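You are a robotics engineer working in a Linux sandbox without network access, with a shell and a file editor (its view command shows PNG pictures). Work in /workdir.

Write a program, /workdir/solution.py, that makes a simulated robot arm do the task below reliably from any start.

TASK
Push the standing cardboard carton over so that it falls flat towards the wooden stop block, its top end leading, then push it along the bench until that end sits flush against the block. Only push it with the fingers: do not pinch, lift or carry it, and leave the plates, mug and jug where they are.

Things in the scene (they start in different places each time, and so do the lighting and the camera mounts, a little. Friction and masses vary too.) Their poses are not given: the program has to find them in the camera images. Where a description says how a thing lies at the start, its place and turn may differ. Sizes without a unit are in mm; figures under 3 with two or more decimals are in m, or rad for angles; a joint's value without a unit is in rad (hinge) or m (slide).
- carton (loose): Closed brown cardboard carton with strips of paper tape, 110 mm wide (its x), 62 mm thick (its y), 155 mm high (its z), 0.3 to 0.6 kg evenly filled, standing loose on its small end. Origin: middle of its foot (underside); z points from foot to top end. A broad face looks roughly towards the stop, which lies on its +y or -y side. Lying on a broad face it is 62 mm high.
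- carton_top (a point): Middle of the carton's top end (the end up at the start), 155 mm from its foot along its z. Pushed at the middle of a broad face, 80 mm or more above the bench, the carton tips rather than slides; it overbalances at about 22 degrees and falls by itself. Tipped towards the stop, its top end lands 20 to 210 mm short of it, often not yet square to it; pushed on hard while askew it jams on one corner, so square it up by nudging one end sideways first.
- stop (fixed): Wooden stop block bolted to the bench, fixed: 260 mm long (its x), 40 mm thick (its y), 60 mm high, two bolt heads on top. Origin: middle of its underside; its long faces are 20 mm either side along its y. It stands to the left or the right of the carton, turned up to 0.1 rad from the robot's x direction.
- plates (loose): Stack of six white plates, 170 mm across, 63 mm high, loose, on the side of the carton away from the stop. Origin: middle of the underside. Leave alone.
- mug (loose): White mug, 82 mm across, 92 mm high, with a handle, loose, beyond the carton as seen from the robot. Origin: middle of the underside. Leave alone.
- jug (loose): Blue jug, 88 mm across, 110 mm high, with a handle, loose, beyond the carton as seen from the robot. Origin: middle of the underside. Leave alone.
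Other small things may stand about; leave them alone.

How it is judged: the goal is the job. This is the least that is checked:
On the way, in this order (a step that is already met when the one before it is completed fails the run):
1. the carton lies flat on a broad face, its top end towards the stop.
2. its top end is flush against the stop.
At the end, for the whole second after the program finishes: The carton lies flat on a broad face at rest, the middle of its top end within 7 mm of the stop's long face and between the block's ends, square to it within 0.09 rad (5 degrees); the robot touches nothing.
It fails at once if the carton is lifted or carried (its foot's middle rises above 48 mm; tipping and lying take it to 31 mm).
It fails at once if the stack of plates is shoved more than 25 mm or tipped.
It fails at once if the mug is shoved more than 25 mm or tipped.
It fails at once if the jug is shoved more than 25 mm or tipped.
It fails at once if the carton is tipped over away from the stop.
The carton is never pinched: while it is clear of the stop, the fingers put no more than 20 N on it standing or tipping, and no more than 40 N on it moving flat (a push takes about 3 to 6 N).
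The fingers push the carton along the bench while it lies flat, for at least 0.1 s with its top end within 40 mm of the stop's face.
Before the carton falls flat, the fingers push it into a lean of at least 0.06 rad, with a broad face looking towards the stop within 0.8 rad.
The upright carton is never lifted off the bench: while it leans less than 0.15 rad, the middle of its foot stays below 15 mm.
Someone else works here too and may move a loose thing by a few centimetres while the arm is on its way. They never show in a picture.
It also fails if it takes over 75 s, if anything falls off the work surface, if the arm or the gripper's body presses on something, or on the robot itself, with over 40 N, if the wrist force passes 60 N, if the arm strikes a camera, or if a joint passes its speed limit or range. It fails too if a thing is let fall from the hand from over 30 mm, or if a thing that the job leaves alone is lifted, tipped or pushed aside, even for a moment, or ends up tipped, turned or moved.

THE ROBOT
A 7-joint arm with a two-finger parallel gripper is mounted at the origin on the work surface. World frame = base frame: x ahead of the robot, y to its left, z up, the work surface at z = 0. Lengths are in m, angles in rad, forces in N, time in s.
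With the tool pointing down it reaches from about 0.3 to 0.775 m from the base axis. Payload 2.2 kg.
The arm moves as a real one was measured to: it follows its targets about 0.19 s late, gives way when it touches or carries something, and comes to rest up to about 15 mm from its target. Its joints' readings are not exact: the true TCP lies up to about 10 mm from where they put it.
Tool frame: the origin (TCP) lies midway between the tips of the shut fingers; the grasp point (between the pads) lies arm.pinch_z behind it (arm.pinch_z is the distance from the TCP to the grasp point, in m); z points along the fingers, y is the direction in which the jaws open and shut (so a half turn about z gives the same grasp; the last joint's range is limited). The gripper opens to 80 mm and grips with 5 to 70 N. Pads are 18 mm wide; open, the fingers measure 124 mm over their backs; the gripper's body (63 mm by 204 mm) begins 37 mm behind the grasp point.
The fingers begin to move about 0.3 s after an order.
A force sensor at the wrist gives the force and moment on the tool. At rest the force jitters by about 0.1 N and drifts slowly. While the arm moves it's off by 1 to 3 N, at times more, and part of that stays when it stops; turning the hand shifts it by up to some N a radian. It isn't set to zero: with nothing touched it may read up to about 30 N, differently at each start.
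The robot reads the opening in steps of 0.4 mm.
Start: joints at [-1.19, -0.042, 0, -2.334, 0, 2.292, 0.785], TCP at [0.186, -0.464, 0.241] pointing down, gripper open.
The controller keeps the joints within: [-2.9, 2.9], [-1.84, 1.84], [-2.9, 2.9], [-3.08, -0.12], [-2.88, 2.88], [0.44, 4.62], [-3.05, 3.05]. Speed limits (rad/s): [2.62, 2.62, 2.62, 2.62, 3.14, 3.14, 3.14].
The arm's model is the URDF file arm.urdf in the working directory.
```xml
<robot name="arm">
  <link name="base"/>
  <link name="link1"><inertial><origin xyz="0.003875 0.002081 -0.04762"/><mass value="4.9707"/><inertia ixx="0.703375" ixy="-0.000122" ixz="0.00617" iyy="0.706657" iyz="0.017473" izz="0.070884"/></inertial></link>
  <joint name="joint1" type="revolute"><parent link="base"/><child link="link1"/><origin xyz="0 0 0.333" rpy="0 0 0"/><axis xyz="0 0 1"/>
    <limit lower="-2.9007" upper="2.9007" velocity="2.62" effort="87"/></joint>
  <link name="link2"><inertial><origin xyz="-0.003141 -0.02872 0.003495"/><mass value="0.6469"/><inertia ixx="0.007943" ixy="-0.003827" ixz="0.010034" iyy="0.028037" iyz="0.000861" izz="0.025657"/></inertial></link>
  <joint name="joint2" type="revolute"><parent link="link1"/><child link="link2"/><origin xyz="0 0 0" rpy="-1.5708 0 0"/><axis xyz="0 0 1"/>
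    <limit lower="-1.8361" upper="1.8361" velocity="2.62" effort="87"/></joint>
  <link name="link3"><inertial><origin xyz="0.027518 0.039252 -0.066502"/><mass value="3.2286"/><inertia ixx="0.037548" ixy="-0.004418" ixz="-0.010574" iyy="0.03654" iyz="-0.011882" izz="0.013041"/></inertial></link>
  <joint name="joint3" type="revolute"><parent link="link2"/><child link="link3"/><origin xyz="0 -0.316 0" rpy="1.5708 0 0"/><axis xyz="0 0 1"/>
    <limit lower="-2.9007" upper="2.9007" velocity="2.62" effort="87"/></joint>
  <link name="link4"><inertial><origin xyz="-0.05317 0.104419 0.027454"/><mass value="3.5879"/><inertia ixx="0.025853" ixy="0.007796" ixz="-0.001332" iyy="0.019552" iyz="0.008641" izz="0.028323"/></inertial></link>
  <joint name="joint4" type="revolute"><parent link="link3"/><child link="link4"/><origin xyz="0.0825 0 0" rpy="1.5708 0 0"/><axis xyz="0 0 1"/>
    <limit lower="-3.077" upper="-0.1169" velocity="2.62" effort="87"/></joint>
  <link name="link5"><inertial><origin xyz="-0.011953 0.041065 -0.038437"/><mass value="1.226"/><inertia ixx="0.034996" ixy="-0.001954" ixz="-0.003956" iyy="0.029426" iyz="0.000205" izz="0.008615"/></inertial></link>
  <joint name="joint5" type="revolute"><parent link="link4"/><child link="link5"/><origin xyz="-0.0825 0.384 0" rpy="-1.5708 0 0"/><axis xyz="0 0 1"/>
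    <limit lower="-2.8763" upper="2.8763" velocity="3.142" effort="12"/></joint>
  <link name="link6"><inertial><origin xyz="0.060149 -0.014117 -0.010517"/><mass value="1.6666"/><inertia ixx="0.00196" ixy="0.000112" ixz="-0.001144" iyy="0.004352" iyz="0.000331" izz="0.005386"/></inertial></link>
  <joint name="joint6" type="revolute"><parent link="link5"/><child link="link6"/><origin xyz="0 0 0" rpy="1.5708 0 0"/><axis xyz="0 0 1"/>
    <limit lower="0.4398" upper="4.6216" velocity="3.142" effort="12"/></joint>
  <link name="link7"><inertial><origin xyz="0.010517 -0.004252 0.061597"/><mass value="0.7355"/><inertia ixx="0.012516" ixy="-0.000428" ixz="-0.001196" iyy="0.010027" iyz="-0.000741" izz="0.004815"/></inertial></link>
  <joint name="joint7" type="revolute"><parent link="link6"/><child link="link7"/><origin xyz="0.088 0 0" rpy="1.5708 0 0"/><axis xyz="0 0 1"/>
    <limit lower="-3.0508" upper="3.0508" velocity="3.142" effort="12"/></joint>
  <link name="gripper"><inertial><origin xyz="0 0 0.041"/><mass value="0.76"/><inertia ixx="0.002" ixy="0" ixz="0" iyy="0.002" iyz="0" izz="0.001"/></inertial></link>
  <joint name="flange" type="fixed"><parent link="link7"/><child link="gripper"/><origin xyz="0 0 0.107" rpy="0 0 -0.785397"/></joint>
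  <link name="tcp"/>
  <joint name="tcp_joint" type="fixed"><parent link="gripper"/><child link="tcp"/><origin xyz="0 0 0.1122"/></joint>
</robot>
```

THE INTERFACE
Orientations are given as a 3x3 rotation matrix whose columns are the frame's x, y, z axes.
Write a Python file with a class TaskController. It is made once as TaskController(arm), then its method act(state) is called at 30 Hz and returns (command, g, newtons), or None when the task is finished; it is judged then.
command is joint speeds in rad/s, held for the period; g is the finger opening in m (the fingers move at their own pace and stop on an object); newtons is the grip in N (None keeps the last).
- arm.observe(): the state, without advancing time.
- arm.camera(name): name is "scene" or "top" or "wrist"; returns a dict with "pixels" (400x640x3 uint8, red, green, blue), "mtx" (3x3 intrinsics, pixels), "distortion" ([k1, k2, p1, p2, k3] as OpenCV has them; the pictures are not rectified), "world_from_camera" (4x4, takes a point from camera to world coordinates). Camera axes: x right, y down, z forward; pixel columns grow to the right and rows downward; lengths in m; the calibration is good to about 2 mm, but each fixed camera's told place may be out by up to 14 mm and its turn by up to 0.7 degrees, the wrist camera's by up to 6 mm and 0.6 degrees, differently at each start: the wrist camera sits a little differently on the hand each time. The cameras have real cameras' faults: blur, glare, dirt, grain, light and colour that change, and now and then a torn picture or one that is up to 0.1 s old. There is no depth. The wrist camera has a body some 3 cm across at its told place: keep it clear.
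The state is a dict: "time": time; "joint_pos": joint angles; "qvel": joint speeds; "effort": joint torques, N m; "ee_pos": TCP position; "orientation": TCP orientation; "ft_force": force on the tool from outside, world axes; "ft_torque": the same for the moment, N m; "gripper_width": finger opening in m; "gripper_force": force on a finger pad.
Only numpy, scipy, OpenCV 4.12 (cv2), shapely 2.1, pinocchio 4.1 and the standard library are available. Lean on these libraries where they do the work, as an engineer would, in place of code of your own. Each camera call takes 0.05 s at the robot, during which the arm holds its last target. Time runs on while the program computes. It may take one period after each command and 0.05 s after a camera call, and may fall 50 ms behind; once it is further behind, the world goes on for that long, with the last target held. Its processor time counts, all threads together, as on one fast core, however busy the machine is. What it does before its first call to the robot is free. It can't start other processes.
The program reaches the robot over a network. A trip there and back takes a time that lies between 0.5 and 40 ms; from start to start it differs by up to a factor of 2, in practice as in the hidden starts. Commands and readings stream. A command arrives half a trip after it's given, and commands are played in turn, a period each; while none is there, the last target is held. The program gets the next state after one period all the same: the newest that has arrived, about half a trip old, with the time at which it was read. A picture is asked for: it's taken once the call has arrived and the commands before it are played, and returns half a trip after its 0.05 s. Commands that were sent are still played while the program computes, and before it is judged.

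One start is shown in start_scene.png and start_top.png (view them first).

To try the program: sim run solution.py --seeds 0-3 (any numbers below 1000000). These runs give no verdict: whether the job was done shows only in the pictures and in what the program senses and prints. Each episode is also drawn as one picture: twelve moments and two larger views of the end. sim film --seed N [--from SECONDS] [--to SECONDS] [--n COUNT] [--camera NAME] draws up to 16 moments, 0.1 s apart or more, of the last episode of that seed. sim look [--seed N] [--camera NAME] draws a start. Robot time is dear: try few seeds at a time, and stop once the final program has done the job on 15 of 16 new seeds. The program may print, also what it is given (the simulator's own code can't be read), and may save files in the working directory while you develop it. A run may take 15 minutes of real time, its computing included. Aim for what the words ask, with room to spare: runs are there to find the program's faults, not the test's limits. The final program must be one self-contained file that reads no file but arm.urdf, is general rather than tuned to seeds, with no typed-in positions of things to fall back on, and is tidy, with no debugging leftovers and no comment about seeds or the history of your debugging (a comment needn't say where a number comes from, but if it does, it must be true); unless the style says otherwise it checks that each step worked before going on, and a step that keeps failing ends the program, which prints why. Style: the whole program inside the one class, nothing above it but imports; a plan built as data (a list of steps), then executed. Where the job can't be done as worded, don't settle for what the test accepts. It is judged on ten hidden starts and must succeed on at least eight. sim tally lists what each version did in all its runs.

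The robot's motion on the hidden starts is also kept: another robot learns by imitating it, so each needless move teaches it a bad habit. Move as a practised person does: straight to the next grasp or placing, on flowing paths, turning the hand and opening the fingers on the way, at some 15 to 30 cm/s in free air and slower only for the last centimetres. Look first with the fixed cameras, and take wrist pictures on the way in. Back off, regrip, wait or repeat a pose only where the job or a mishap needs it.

View /workdir/start_scene.png

View /workdir/start_top.png

```bash
cd /workdir; ls -la; sim --help; cat arm.urdf | head -5; nproc; python -V
```

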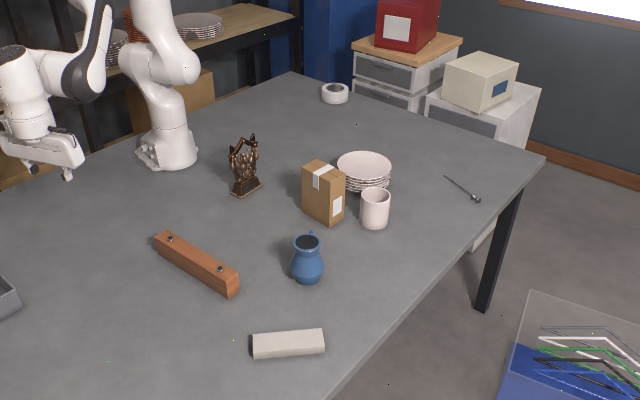

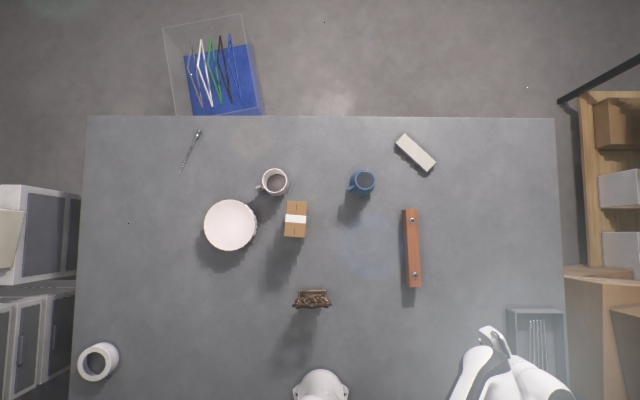

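```text
total 536
drwxr-xr-x  3 agent agent   4096 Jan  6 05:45 .
drwxr-xr-x 23 root  root    4096 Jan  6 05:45 ..
-rw-r--r--  1 agent agent   3568 Jan  1  1970 arm.urdf
drwxr-xr-x  2 agent agent   4096 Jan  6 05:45 pics
-rw-r--r--  1 agent agent 262453 Jan  1  1970 start_scene.png
-rw-r--r--  1 agent agent 264722 Jan  1  1970 start_top.png
usage: sim [-h] {run,look,film,tally} ...

positional arguments:
  {run,look,film,tally}

options:
  -h, --help            show this help message and exit
<robot name="arm">
  <link name="base"/>
  <link name="link1"><inertial><origin xyz="0.003875 0.002081 -0.04762"/><mass value="4.9707"/><inertia ixx="0.703375" ixy="-0.000122" ixz="0.00617" iyy="0.706657" iyz="0.017473" izz="0.070884"/></inertial></link>
  <joint name="joint1" type="revolute"><parent link="base"/><child link="link1"/><origin xyz="0 0 0.333" rpy="0 0 0"/><axis xyz="0 0 1"/>
    <limit lower="-2.9007" upper="2.9007" velocity="2.62" effort="87"/></joint>
4
Python 3.13.15
```

```bash
cd /workdir; for c in run look film tally; do sim $c -h; done; ls pics; time sim look --seed 1 --camera top; sim look --seed 1
```

```text
usage: sim run [-h] [--seeds SEEDS] [--film] program

positional arguments:
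  program

options:
  -h, --help     show this help message and exit
  --seeds SEEDS
  --film
usage: sim look [-h] [--seed SEED] [--camera CAMERA]

options:
  -h, --help       show this help message and exit
  --seed SEED
  --camera CAMERA
usage: sim film [-h] [--seed SEED] [--from START] [--to STOP] [--n N]
                [--camera CAMERA]

options:
  -h, --help       show this help message and exit
  --seed SEED
  --from START
  --to STOP
  --n N
  --camera CAMERA
usage: sim tally [-h] [program]

positional arguments:
  program

options:
  -h, --help  show this help message and exit
picture: /workdir/pics/look_1.png
picture: /workdir/pics/look_2.png

real	0m4.407s
user	0m0.027s
sys	0m0.008s
```

```bash
cd /workdir; mkdir -p dev data; cat > dev/grab.py <<'E'
import numpy as np, pickle, os, glob
class TaskController:
    def __init__(s, arm):
        s.arm=arm
    def act(s, state):
        d={n:[s.arm.camera(n) for _ in range(2)] for n in ("top","scene","wrist")}
        d['state']=state; d['pinch']=s.arm.pinch_z
        import hashlib
        k=len(glob.glob('data/start_*.pkl'))
        name='data/start_%s.pkl'%hashlib.md5(d['top'][0]['world_from_camera'].tobytes()).hexdigest()[:6]
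        pickle.dump(d,open(name,'wb'))
        print(name, [a for a in dir(s.arm) if not a.startswith('_')])
        return None
E
time sim run dev/grab.py --seeds 0-11; ls data pics
```

```text
seed 0: ran (1.65 s)
  peaks (forces smoothed over 0.04 s; joint_speed as a share of its limit): {'wrist_N': 0.06, 'joint_speed': 0.0}
  printed:
    data/start_fca6e2.pkl ['PlanningError', 'camera', 'observe', 'pinch_z']
seed 1: ran (1.68 s)
  peaks (forces smoothed over 0.04 s; joint_speed as a share of its limit): {'wrist_N': 0.06, 'joint_speed': 0.0}
  printed:
    data/start_8bba51.pkl ['PlanningError', 'camera', 'observe', 'pinch_z']
seed 2: ran (1.68 s)
  peaks (forces smoothed over 0.04 s; joint_speed as a share of its limit): {'wrist_N': 0.06, 'joint_speed': 0.0}
  printed:
    data/start_781865.pkl ['PlanningError', 'camera', 'observe', 'pinch_z']
seed 3: ran (1.65 s)
  peaks (forces smoothed over 0.04 s; joint_speed as a share of its limit): {'wrist_N': 0.06, 'joint_speed': 0.0}
  printed:
    data/start_8e3698.pkl ['PlanningError', 'camera', 'observe', 'pinch_z']
seed 4: ran (1.66 s)
  peaks (forces smoothed over 0.04 s; joint_speed as a share of its limit): {'wrist_N': 0.06, 'joint_speed': 0.0}
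  printed:
    data/start_c6a444.pkl ['PlanningError', 'camera', 'observe', 'pinch_z']
seed 5: ran (1.66 s)
  peaks (forces smoothed over 0.04 s; joint_speed as a share of its limit): {'wrist_N': 0.06, 'joint_speed': 0.0}
  printed:
    data/start_e86262.pkl ['PlanningError', 'camera', 'observe', 'pinch_z']
seed 6: ran (1.66 s)
  peaks (forces smoothed over 0.04 s; joint_speed as a share of its limit): {'wrist_N': 0.06, 'joint_speed': 0.0}
  printed:
    data/start_25b243.pkl ['PlanningError', 'camera', 'observe', 'pinch_z']
seed 7: ran (1.67 s)
  peaks (forces smoothed over 0.04 s; joint_speed as a share of its limit): {'wrist_N': 0.06, 'joint_speed': 0.0}
  printed:
    data/start_f16086.pkl ['PlanningError', 'camera', 'observe', 'pinch_z']
seed 8: ran (1.67 s)
  peaks (forces smoothed over 0.04 s; joint_speed as a share of its limit): {'wrist_N': 0.06, 'joint_speed': 0.0}
  printed:
    data/start_2a0d9a.pkl ['PlanningError', 'camera', 'observe', 'pinch_z']
seed 9: ran (1.69 s)
  peaks (forces smoothed over 0.04 s; joint_speed as a share of its limit): {'wrist_N': 0.06, 'joint_speed': 0.0}
  printed:
    data/start_a3b420.pkl ['PlanningError', 'camera', 'observe', 'pinch_z']
seed 10: ran (1.67 s)
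  peaks (forces smoothed over 0.04 s; joint_speed as a share of its limit): {'wrist_N': 0.06, 'joint_speed': 0.0}
  printed:
    data/start_126786.pkl ['PlanningError', 'camera', 'observe', 'pinch_z']
seed 11: ran (1.68 s)
  peaks (forces smoothed over 0.04 s; joint_speed as a share of its limit): {'wrist_N': 0.06, 'joint_speed': 0.0}
  printed:
    data/start_3975eb.pkl ['PlanningError', 'camera', 'observe', 'pinch_z']
12 run
data:
start_126786.pkl
start_25b243.pkl
start_2a0d9a.pkl
start_3975eb.pkl
start_781865.pkl
start_8bba51.pkl
start_8e3698.pkl
start_a3b420.pkl
start_c6a444.pkl
start_e86262.pkl
start_f16086.pkl
start_fca6e2.pkl

pics:
look_1.png
look_2.png

real	0m23.694s
user	0m0.021s
sys	0m0.016s
```

```bash
cd /workdir; i=0; for h in fca6e2 8bba51 781865 8e3698 c6a444 e86262 25b243 f16086 2a0d9a a3b420 126786 3975eb; do mv data/start_$h.pkl data/s$i.pkl; i=$((i+1)); done
cat > dev/show.py <<'E'
import pickle,numpy as np,cv2
np.set_printoptions(precision=4,suppress=True)
D=[pickle.load(open(f'data/s{i}.pkl','rb')) for i in range(12)]
for n in('top','scene','wrist'):
    ims=[d[n][0]['pixels'][...,::-1] for d in D]
    cv2.imwrite(f'pics/all_{n}.png',np.vstack([np.hstack(ims[i*3:i*3+3]) for i in range(4)]))
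    for d in D[:3]:
        c=d[n][0]; print(n,c['mtx'],c['distortion'],c['world_from_camera'],sep='\n')
print(D[0]['state'],D[0]['pinch'])
E
python dev/show.py
```

View /workdir/pics/all_top.png

View /workdir/pics/all_scene.png

View /workdir/pics/all_wrist.png

```text
top
[[360.275    0.     318.4167]
 [  0.     359.8333 201.2833]
 [  0.       0.       1.    ]]
[-0.0535  0.0622  0.      0.0009 -0.0204]
[[-0.013  -0.995   0.0991  0.5323]
 [-0.9999  0.0128 -0.0027  0.0051]
 [ 0.0014 -0.0992 -0.9951  1.2514]
 [ 0.      0.      0.      1.    ]]
top
[[360.275    0.     318.4167]
 [  0.     359.8333 201.2833]
 [  0.       0.       1.    ]]
[-0.0535  0.0622  0.      0.0009 -0.0204]
[[-0.0198 -0.9938  0.1093  0.5049]
 [-0.9998  0.0206  0.006   0.0187]
 [-0.0082 -0.1091 -0.994   1.2661]
 [ 0.      0.      0.      1.    ]]
top
[[360.275    0.     318.4167]
 [  0.     359.8333 201.2833]
 [  0.       0.       1.    ]]
[-0.0535  0.0622  0.      0.0009 -0.0204]
[[ 0.0133 -0.9941  0.108   0.5233]
 [-0.9996 -0.0158 -0.0226  0.0319]
 [ 0.0242 -0.1077 -0.9939  1.2803]
 [ 0.      0.      0.      1.    ]]
scene
[[513.8889   0.     319.5   ]
 [  0.     513.8889 199.5   ]
 [  0.       0.       1.    ]]
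[0. 0. 0. 0. 0.]
[[ 0.8055  0.3426 -0.4836  1.2833]
 [ 0.5926 -0.4635  0.6588 -0.8734]
 [ 0.0016 -0.8172 -0.5764  0.9006]
 [ 0.      0.      0.      1.    ]]
scene
[[513.8889   0.     319.5   ]
 [  0.     513.8889 199.5   ]
 [  0.       0.       1.    ]]
[0. 0. 0. 0. 0.]
[[ 0.8082  0.3339 -0.4851  1.2895]
 [ 0.5888 -0.4431  0.6761 -0.8925]
 [ 0.0108 -0.832  -0.5547  0.8545]
 [ 0.      0.      0.      1.    ]]
scene
[[513.8889   0.     319.5   ]
 [  0.     513.8889 199.5   ]
 [  0.       0.       1.    ]]
[0. 0. 0. 0. 0.]
[[ 0.8037  0.3322 -0.4936  1.3   ]
 [ 0.5948 -0.4721  0.6507 -0.8608]
 [-0.0168 -0.8166 -0.577   0.8784]
 [ 0.      0.      0.      1.    ]]
wrist
[[605.8   0.  314.7]
 [  0.  605.8 211.4]
 [  0.    0.    1. ]]
[0.0078 0.     0.     0.     0.    ]
[[-0.928  -0.3523 -0.1217  0.2122]
 [-0.3727  0.8781  0.2999 -0.5281]
 [ 0.0012  0.3237 -0.9462  0.334 ]
 [ 0.      0.      0.      1.    ]]
wrist
[[605.8   0.  314.7]
 [  0.  605.8 211.4]
 [  0.    0.    1. ]]
[0.0078 0.     0.     0.     0.    ]
[[-0.928  -0.3523 -0.1217  0.2122]
 [-0.3727  0.8781  0.2999 -0.5281]
 [ 0.0012  0.3237 -0.9462  0.334 ]
 [ 0.      0.      0.      1.    ]]
wrist
[[605.8   0.  314.7]
 [  0.  605.8 211.4]
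 [  0.    0.    1. ]]
[0.0078 0.     0.     0.     0.    ]
[[-0.928  -0.3523 -0.1217  0.2122]
 [-0.3727  0.8781  0.2999 -0.5281]
 [ 0.0012  0.3237 -0.9462  0.334 ]
 [ 0.      0.      0.      1.    ]]
{'time': 0.0, 'joint_pos': array([-1.1901, -0.0427,  0.0012, -2.3336, -0.    ,  2.2926,  0.7854]), 'qvel': array([-0.0023, -0.0015, -0.002 , -0.0002,  0.0011,  0.0031,  0.0003]), 'effort': array([ -0.172 , -26.6392,  -0.1818,  20.5075,   0.4712,   2.2014,
        -0.0128]), 'ee_pos': array([ 0.1864, -0.4643,  0.2419]), 'orientation': array([[ 0.3726, -0.928 ,  0.0006],
       [-0.928 , -0.3726, -0.0016],
       [ 0.0017,  0.    , -1.    ]]), 'ft_force': array([  5.351 ,  10.4414, -17.4993]), 'ft_torque': array([ 0.3289, -0.0172,  0.0875]), 'gripper_force': 0.0, 'gripper_width': 0.080496} 0.0088
```

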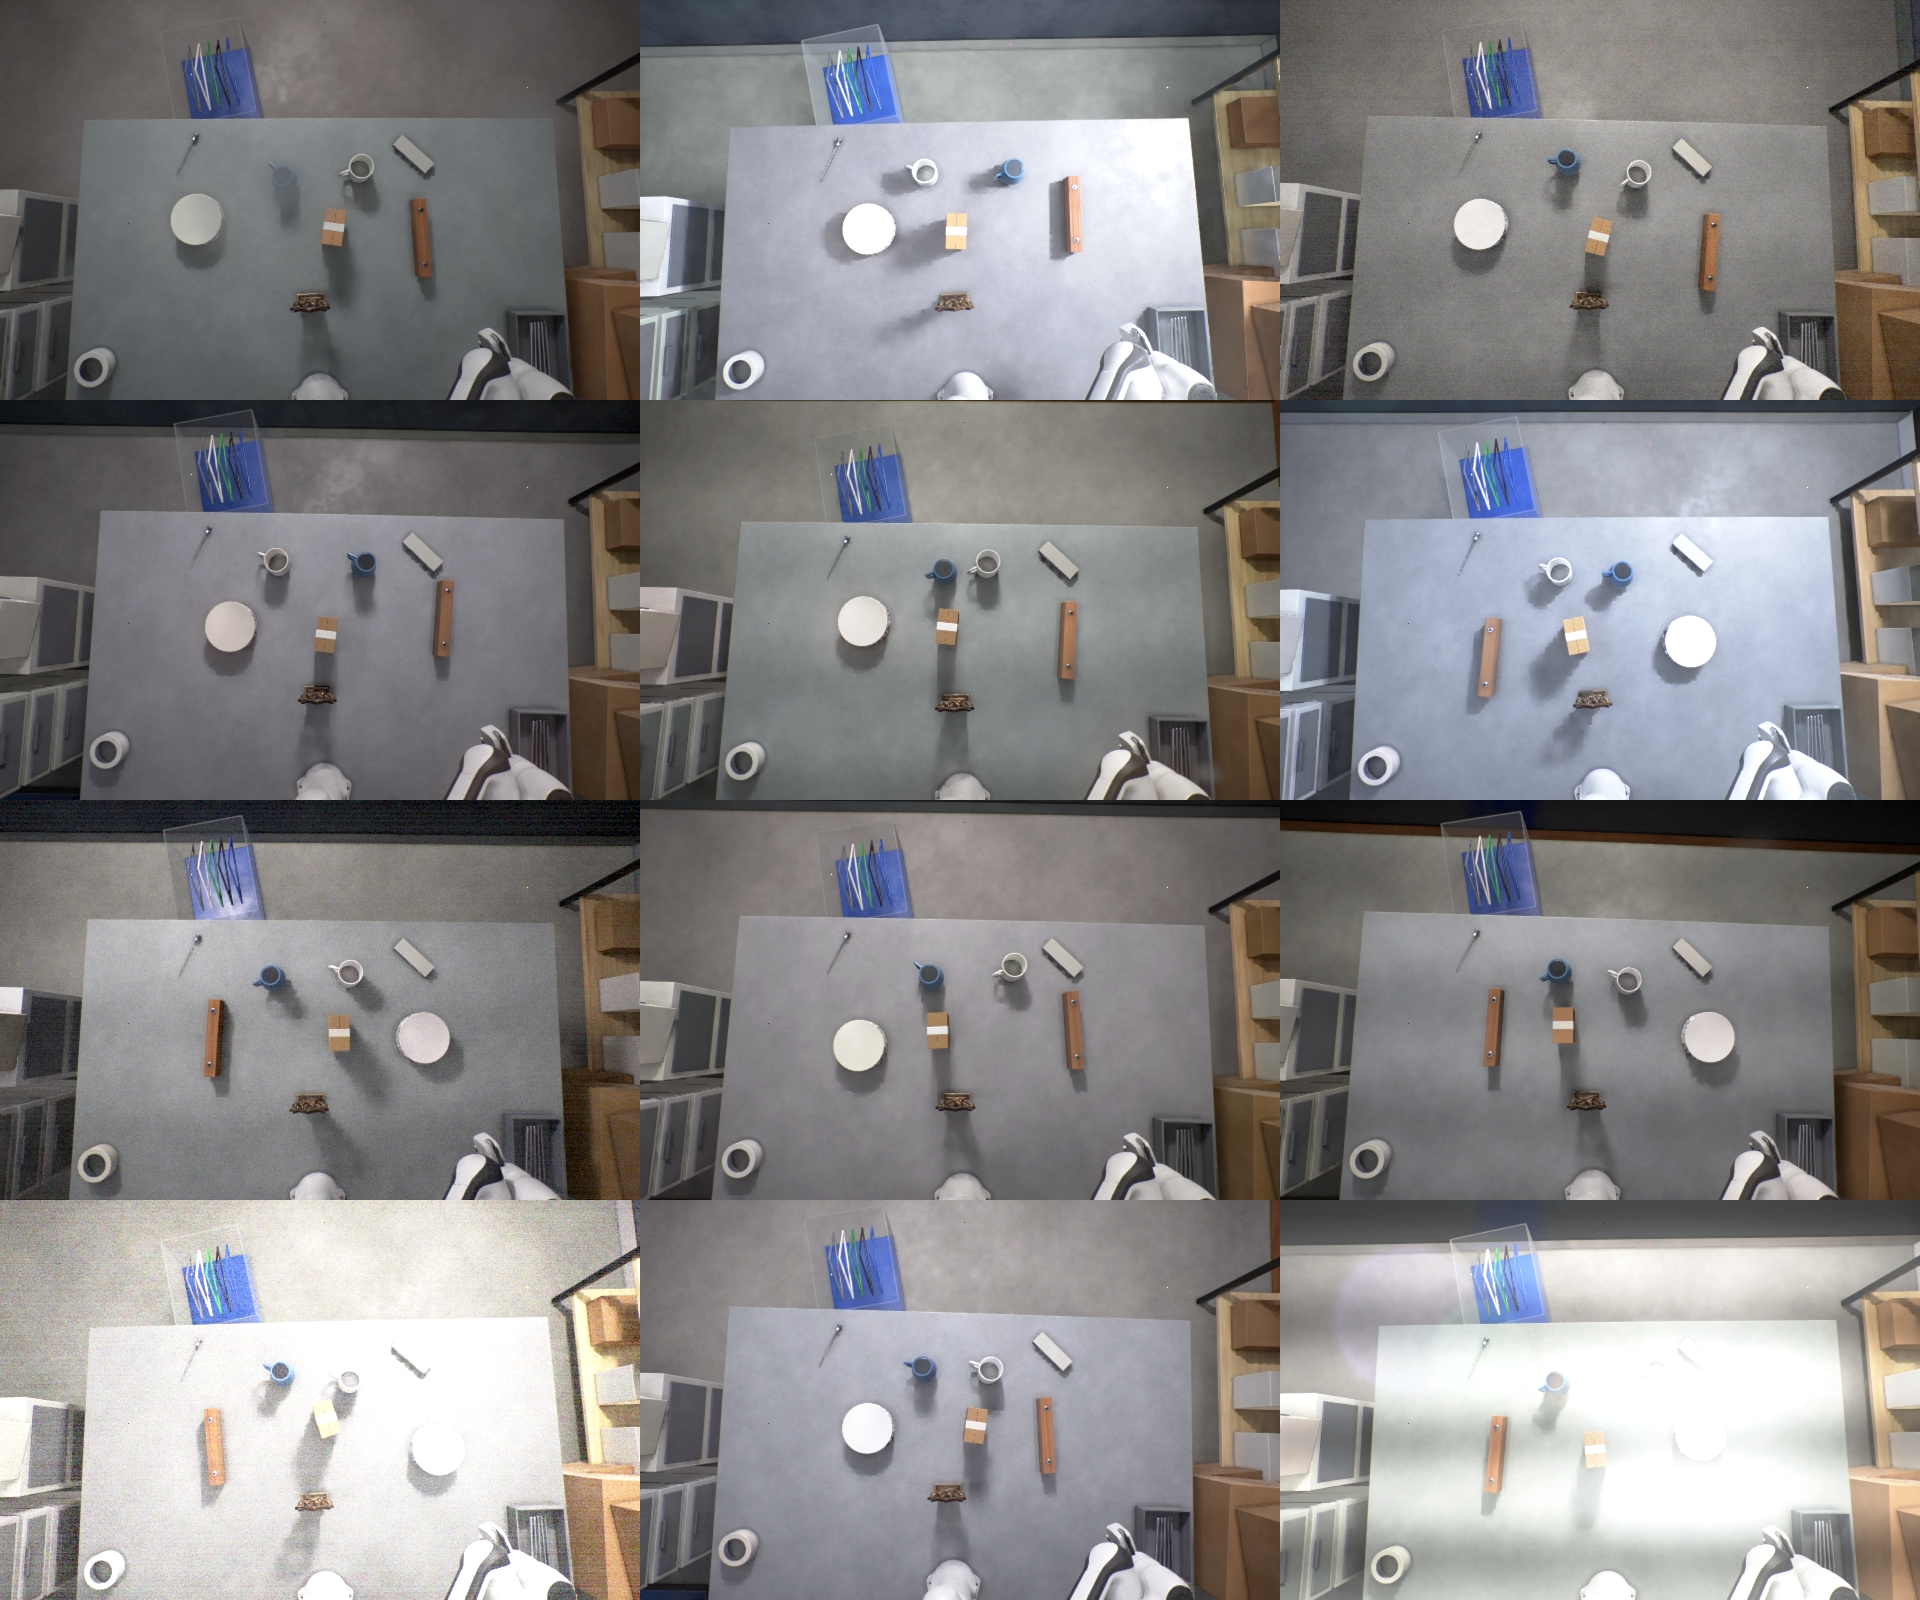

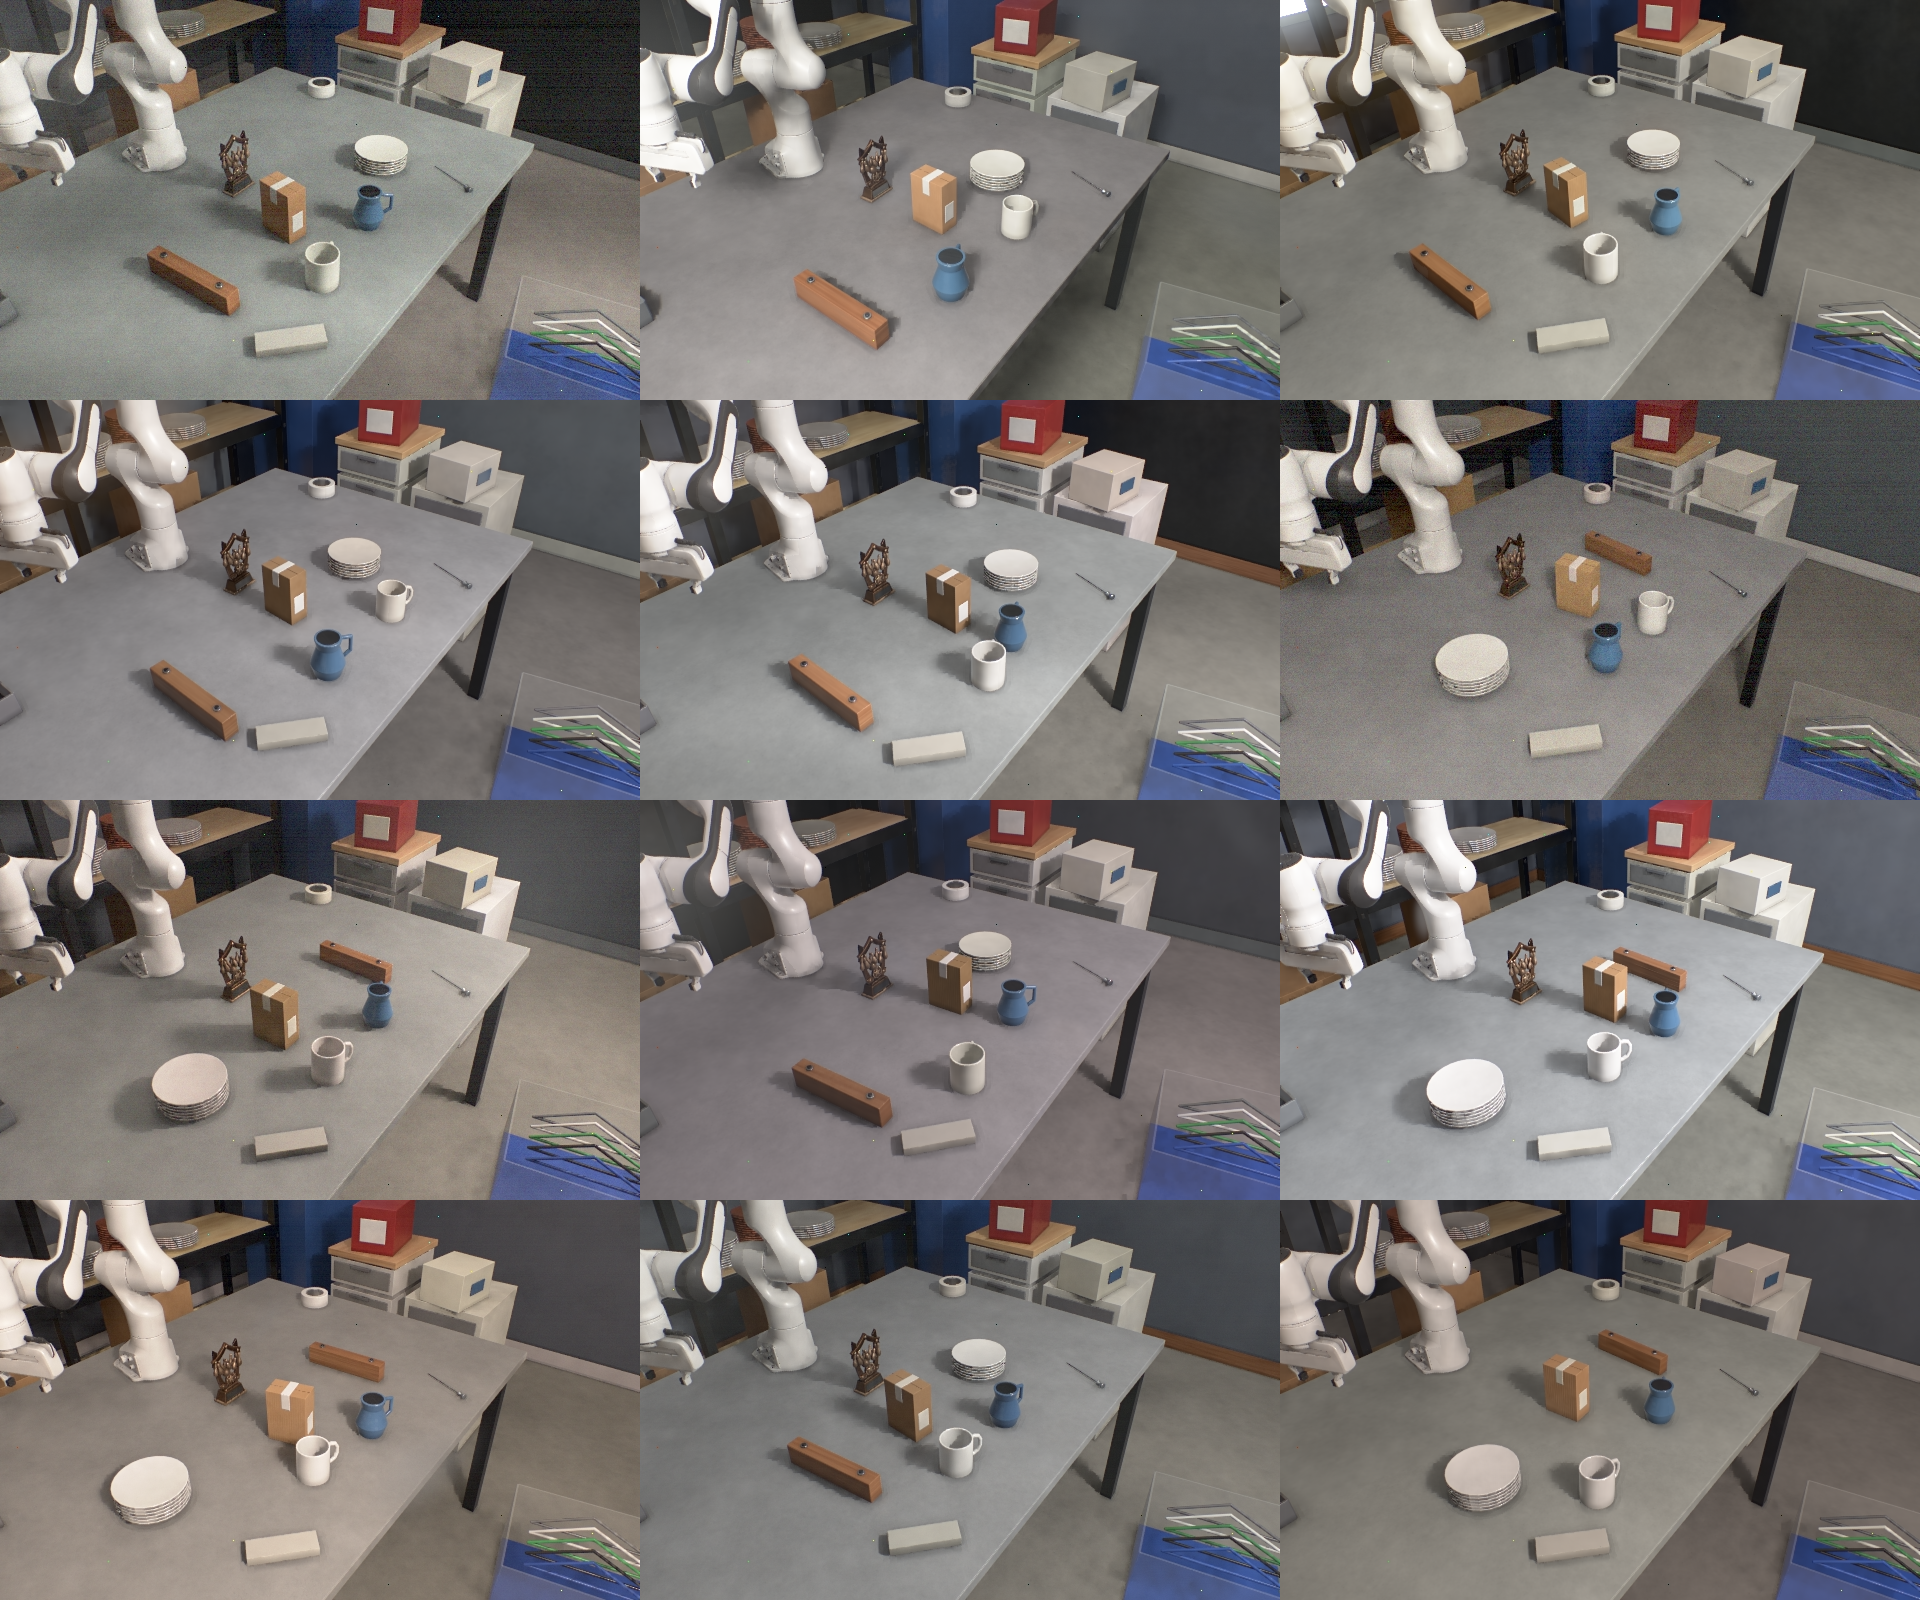

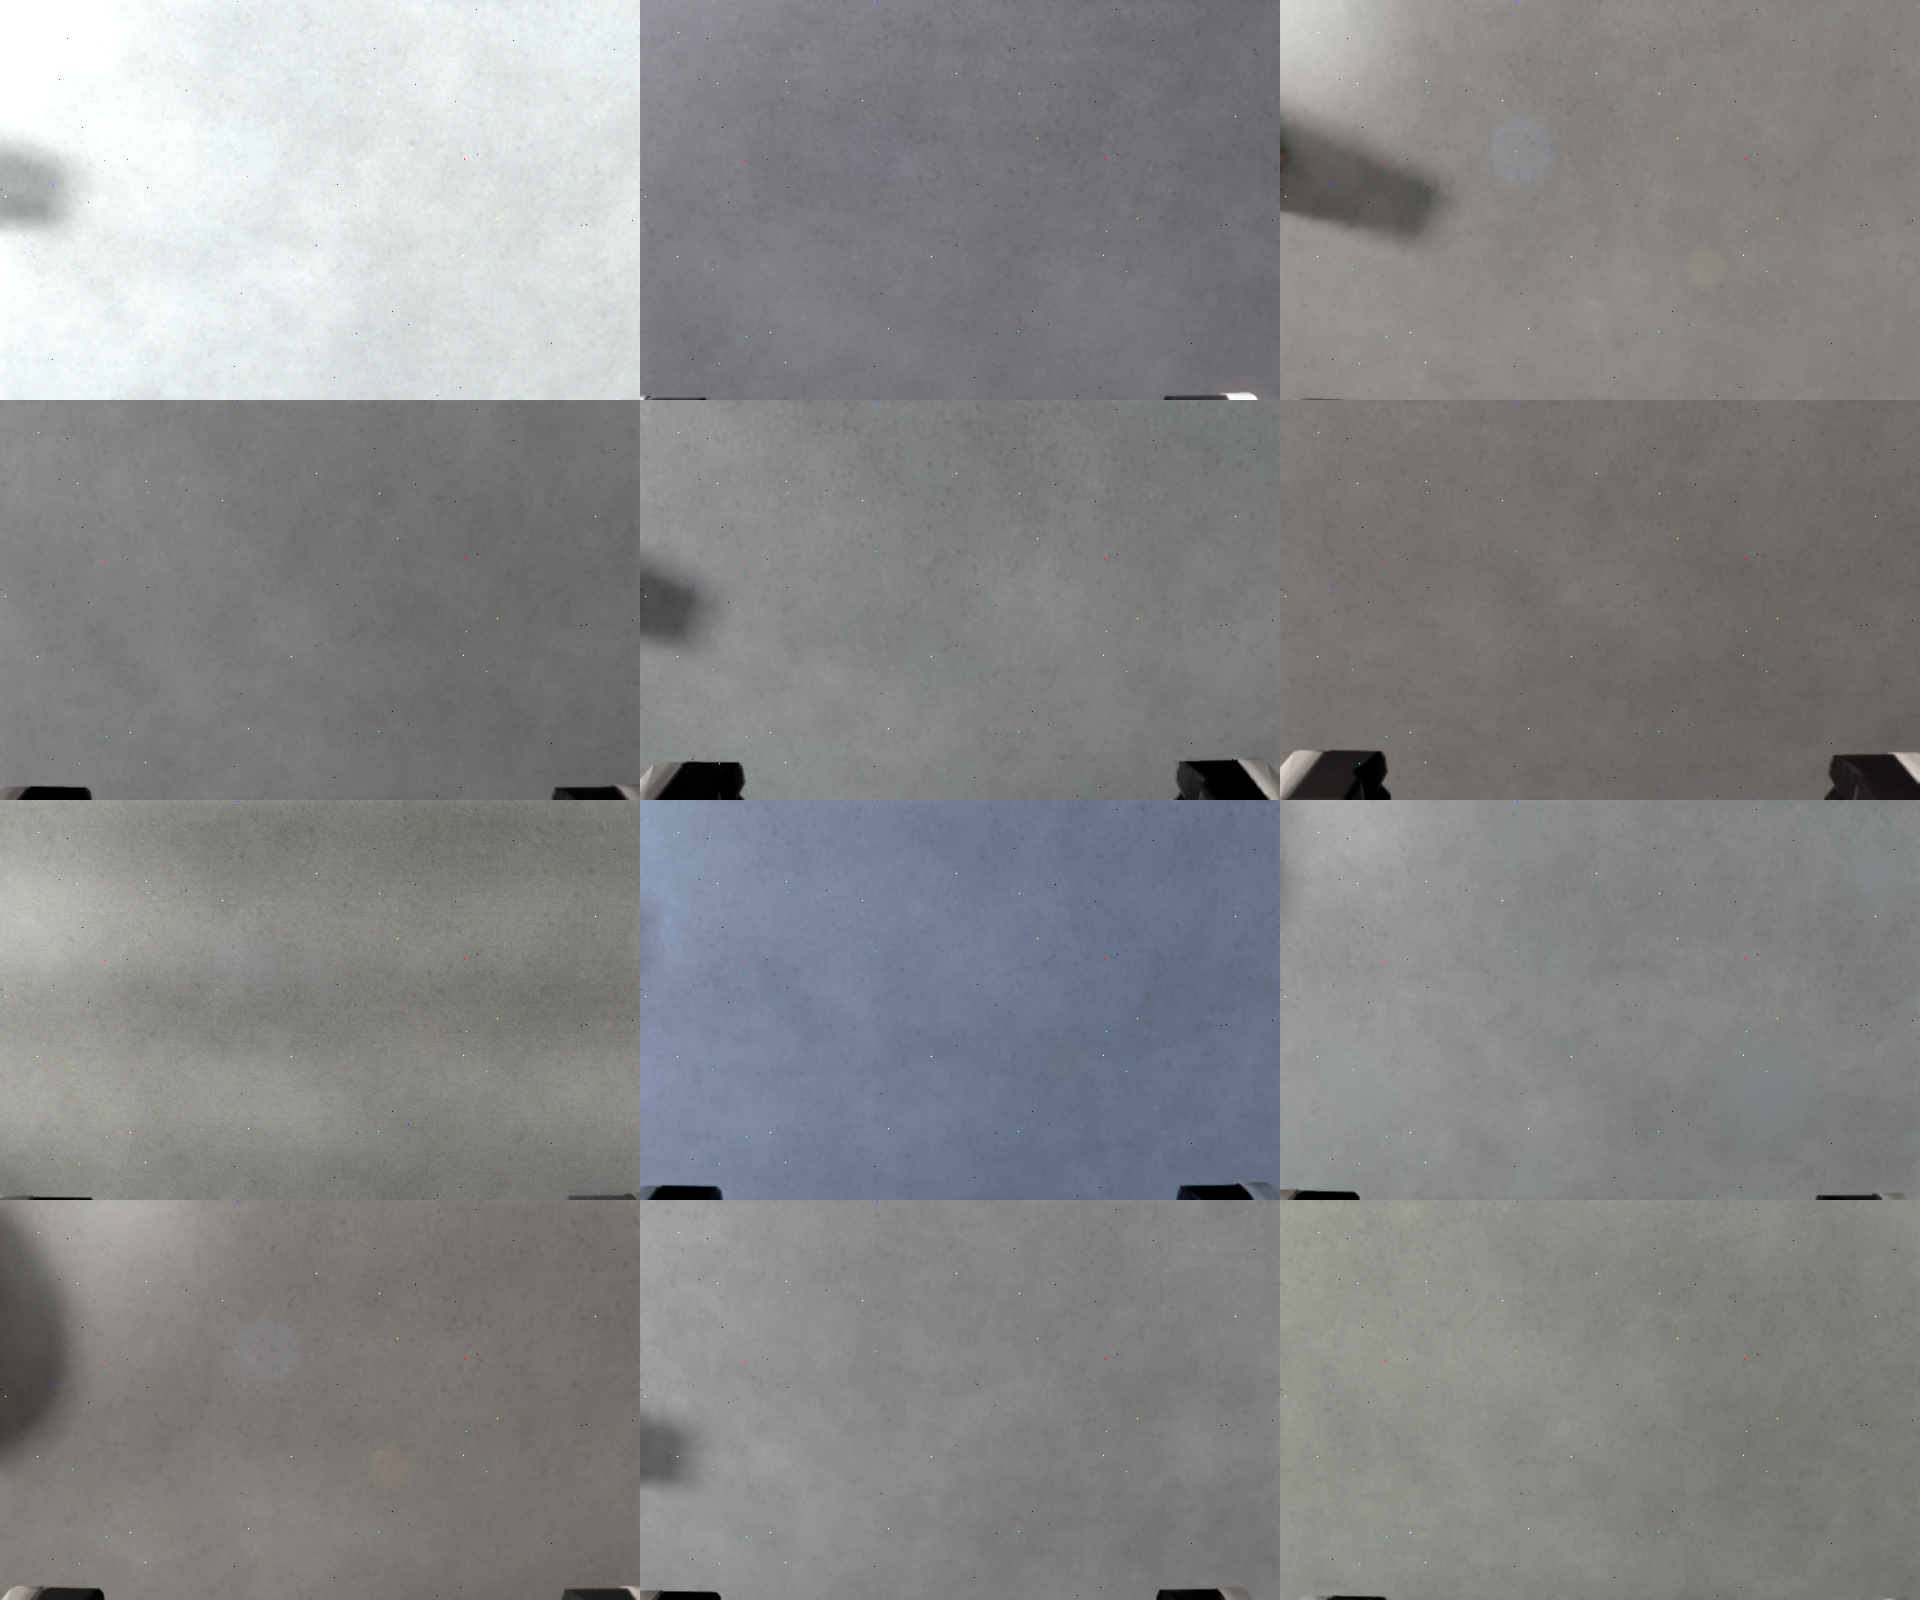

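```bash
cd /workdir; cat > dev/show2.py <<'E'
import pickle,numpy as np,cv2
rows=[]
for i in (0,1,6,9,11):
    d=pickle.load(open(f'data/s{i}.pkl','rb'))
    r=[]
    for n,k,sl in (('top',1,np.s_[140:320,170:470]),('scene',1,np.s_[120:300,130:430])):
        im=d[n][k]['pixels'][sl]; f=im.astype(np.float32)
        b=np.median(f.reshape(-1,3),0); g=f/b*b.mean()
        w=(g[...,0]-g[...,2])/(g[...,0]+g[...,2]+20)
        r+=[im[...,::-1],cv2.cvtColor(np.clip(w*400+80,0,255).astype(np.uint8),cv2.COLOR_GRAY2BGR)]
    rows.append(np.hstack(r))
cv2.imwrite('pics/z.png',cv2.resize(np.vstack(rows),None,fx=1.6,fy=1.6,interpolation=cv2.INTER_CUBIC))
print(d['top'][0].keys())
E
python dev/show2.py
```

View /workdir/pics/z.png

```text
dict_keys(['pixels', 'mtx', 'distortion', 'world_from_camera'])
```

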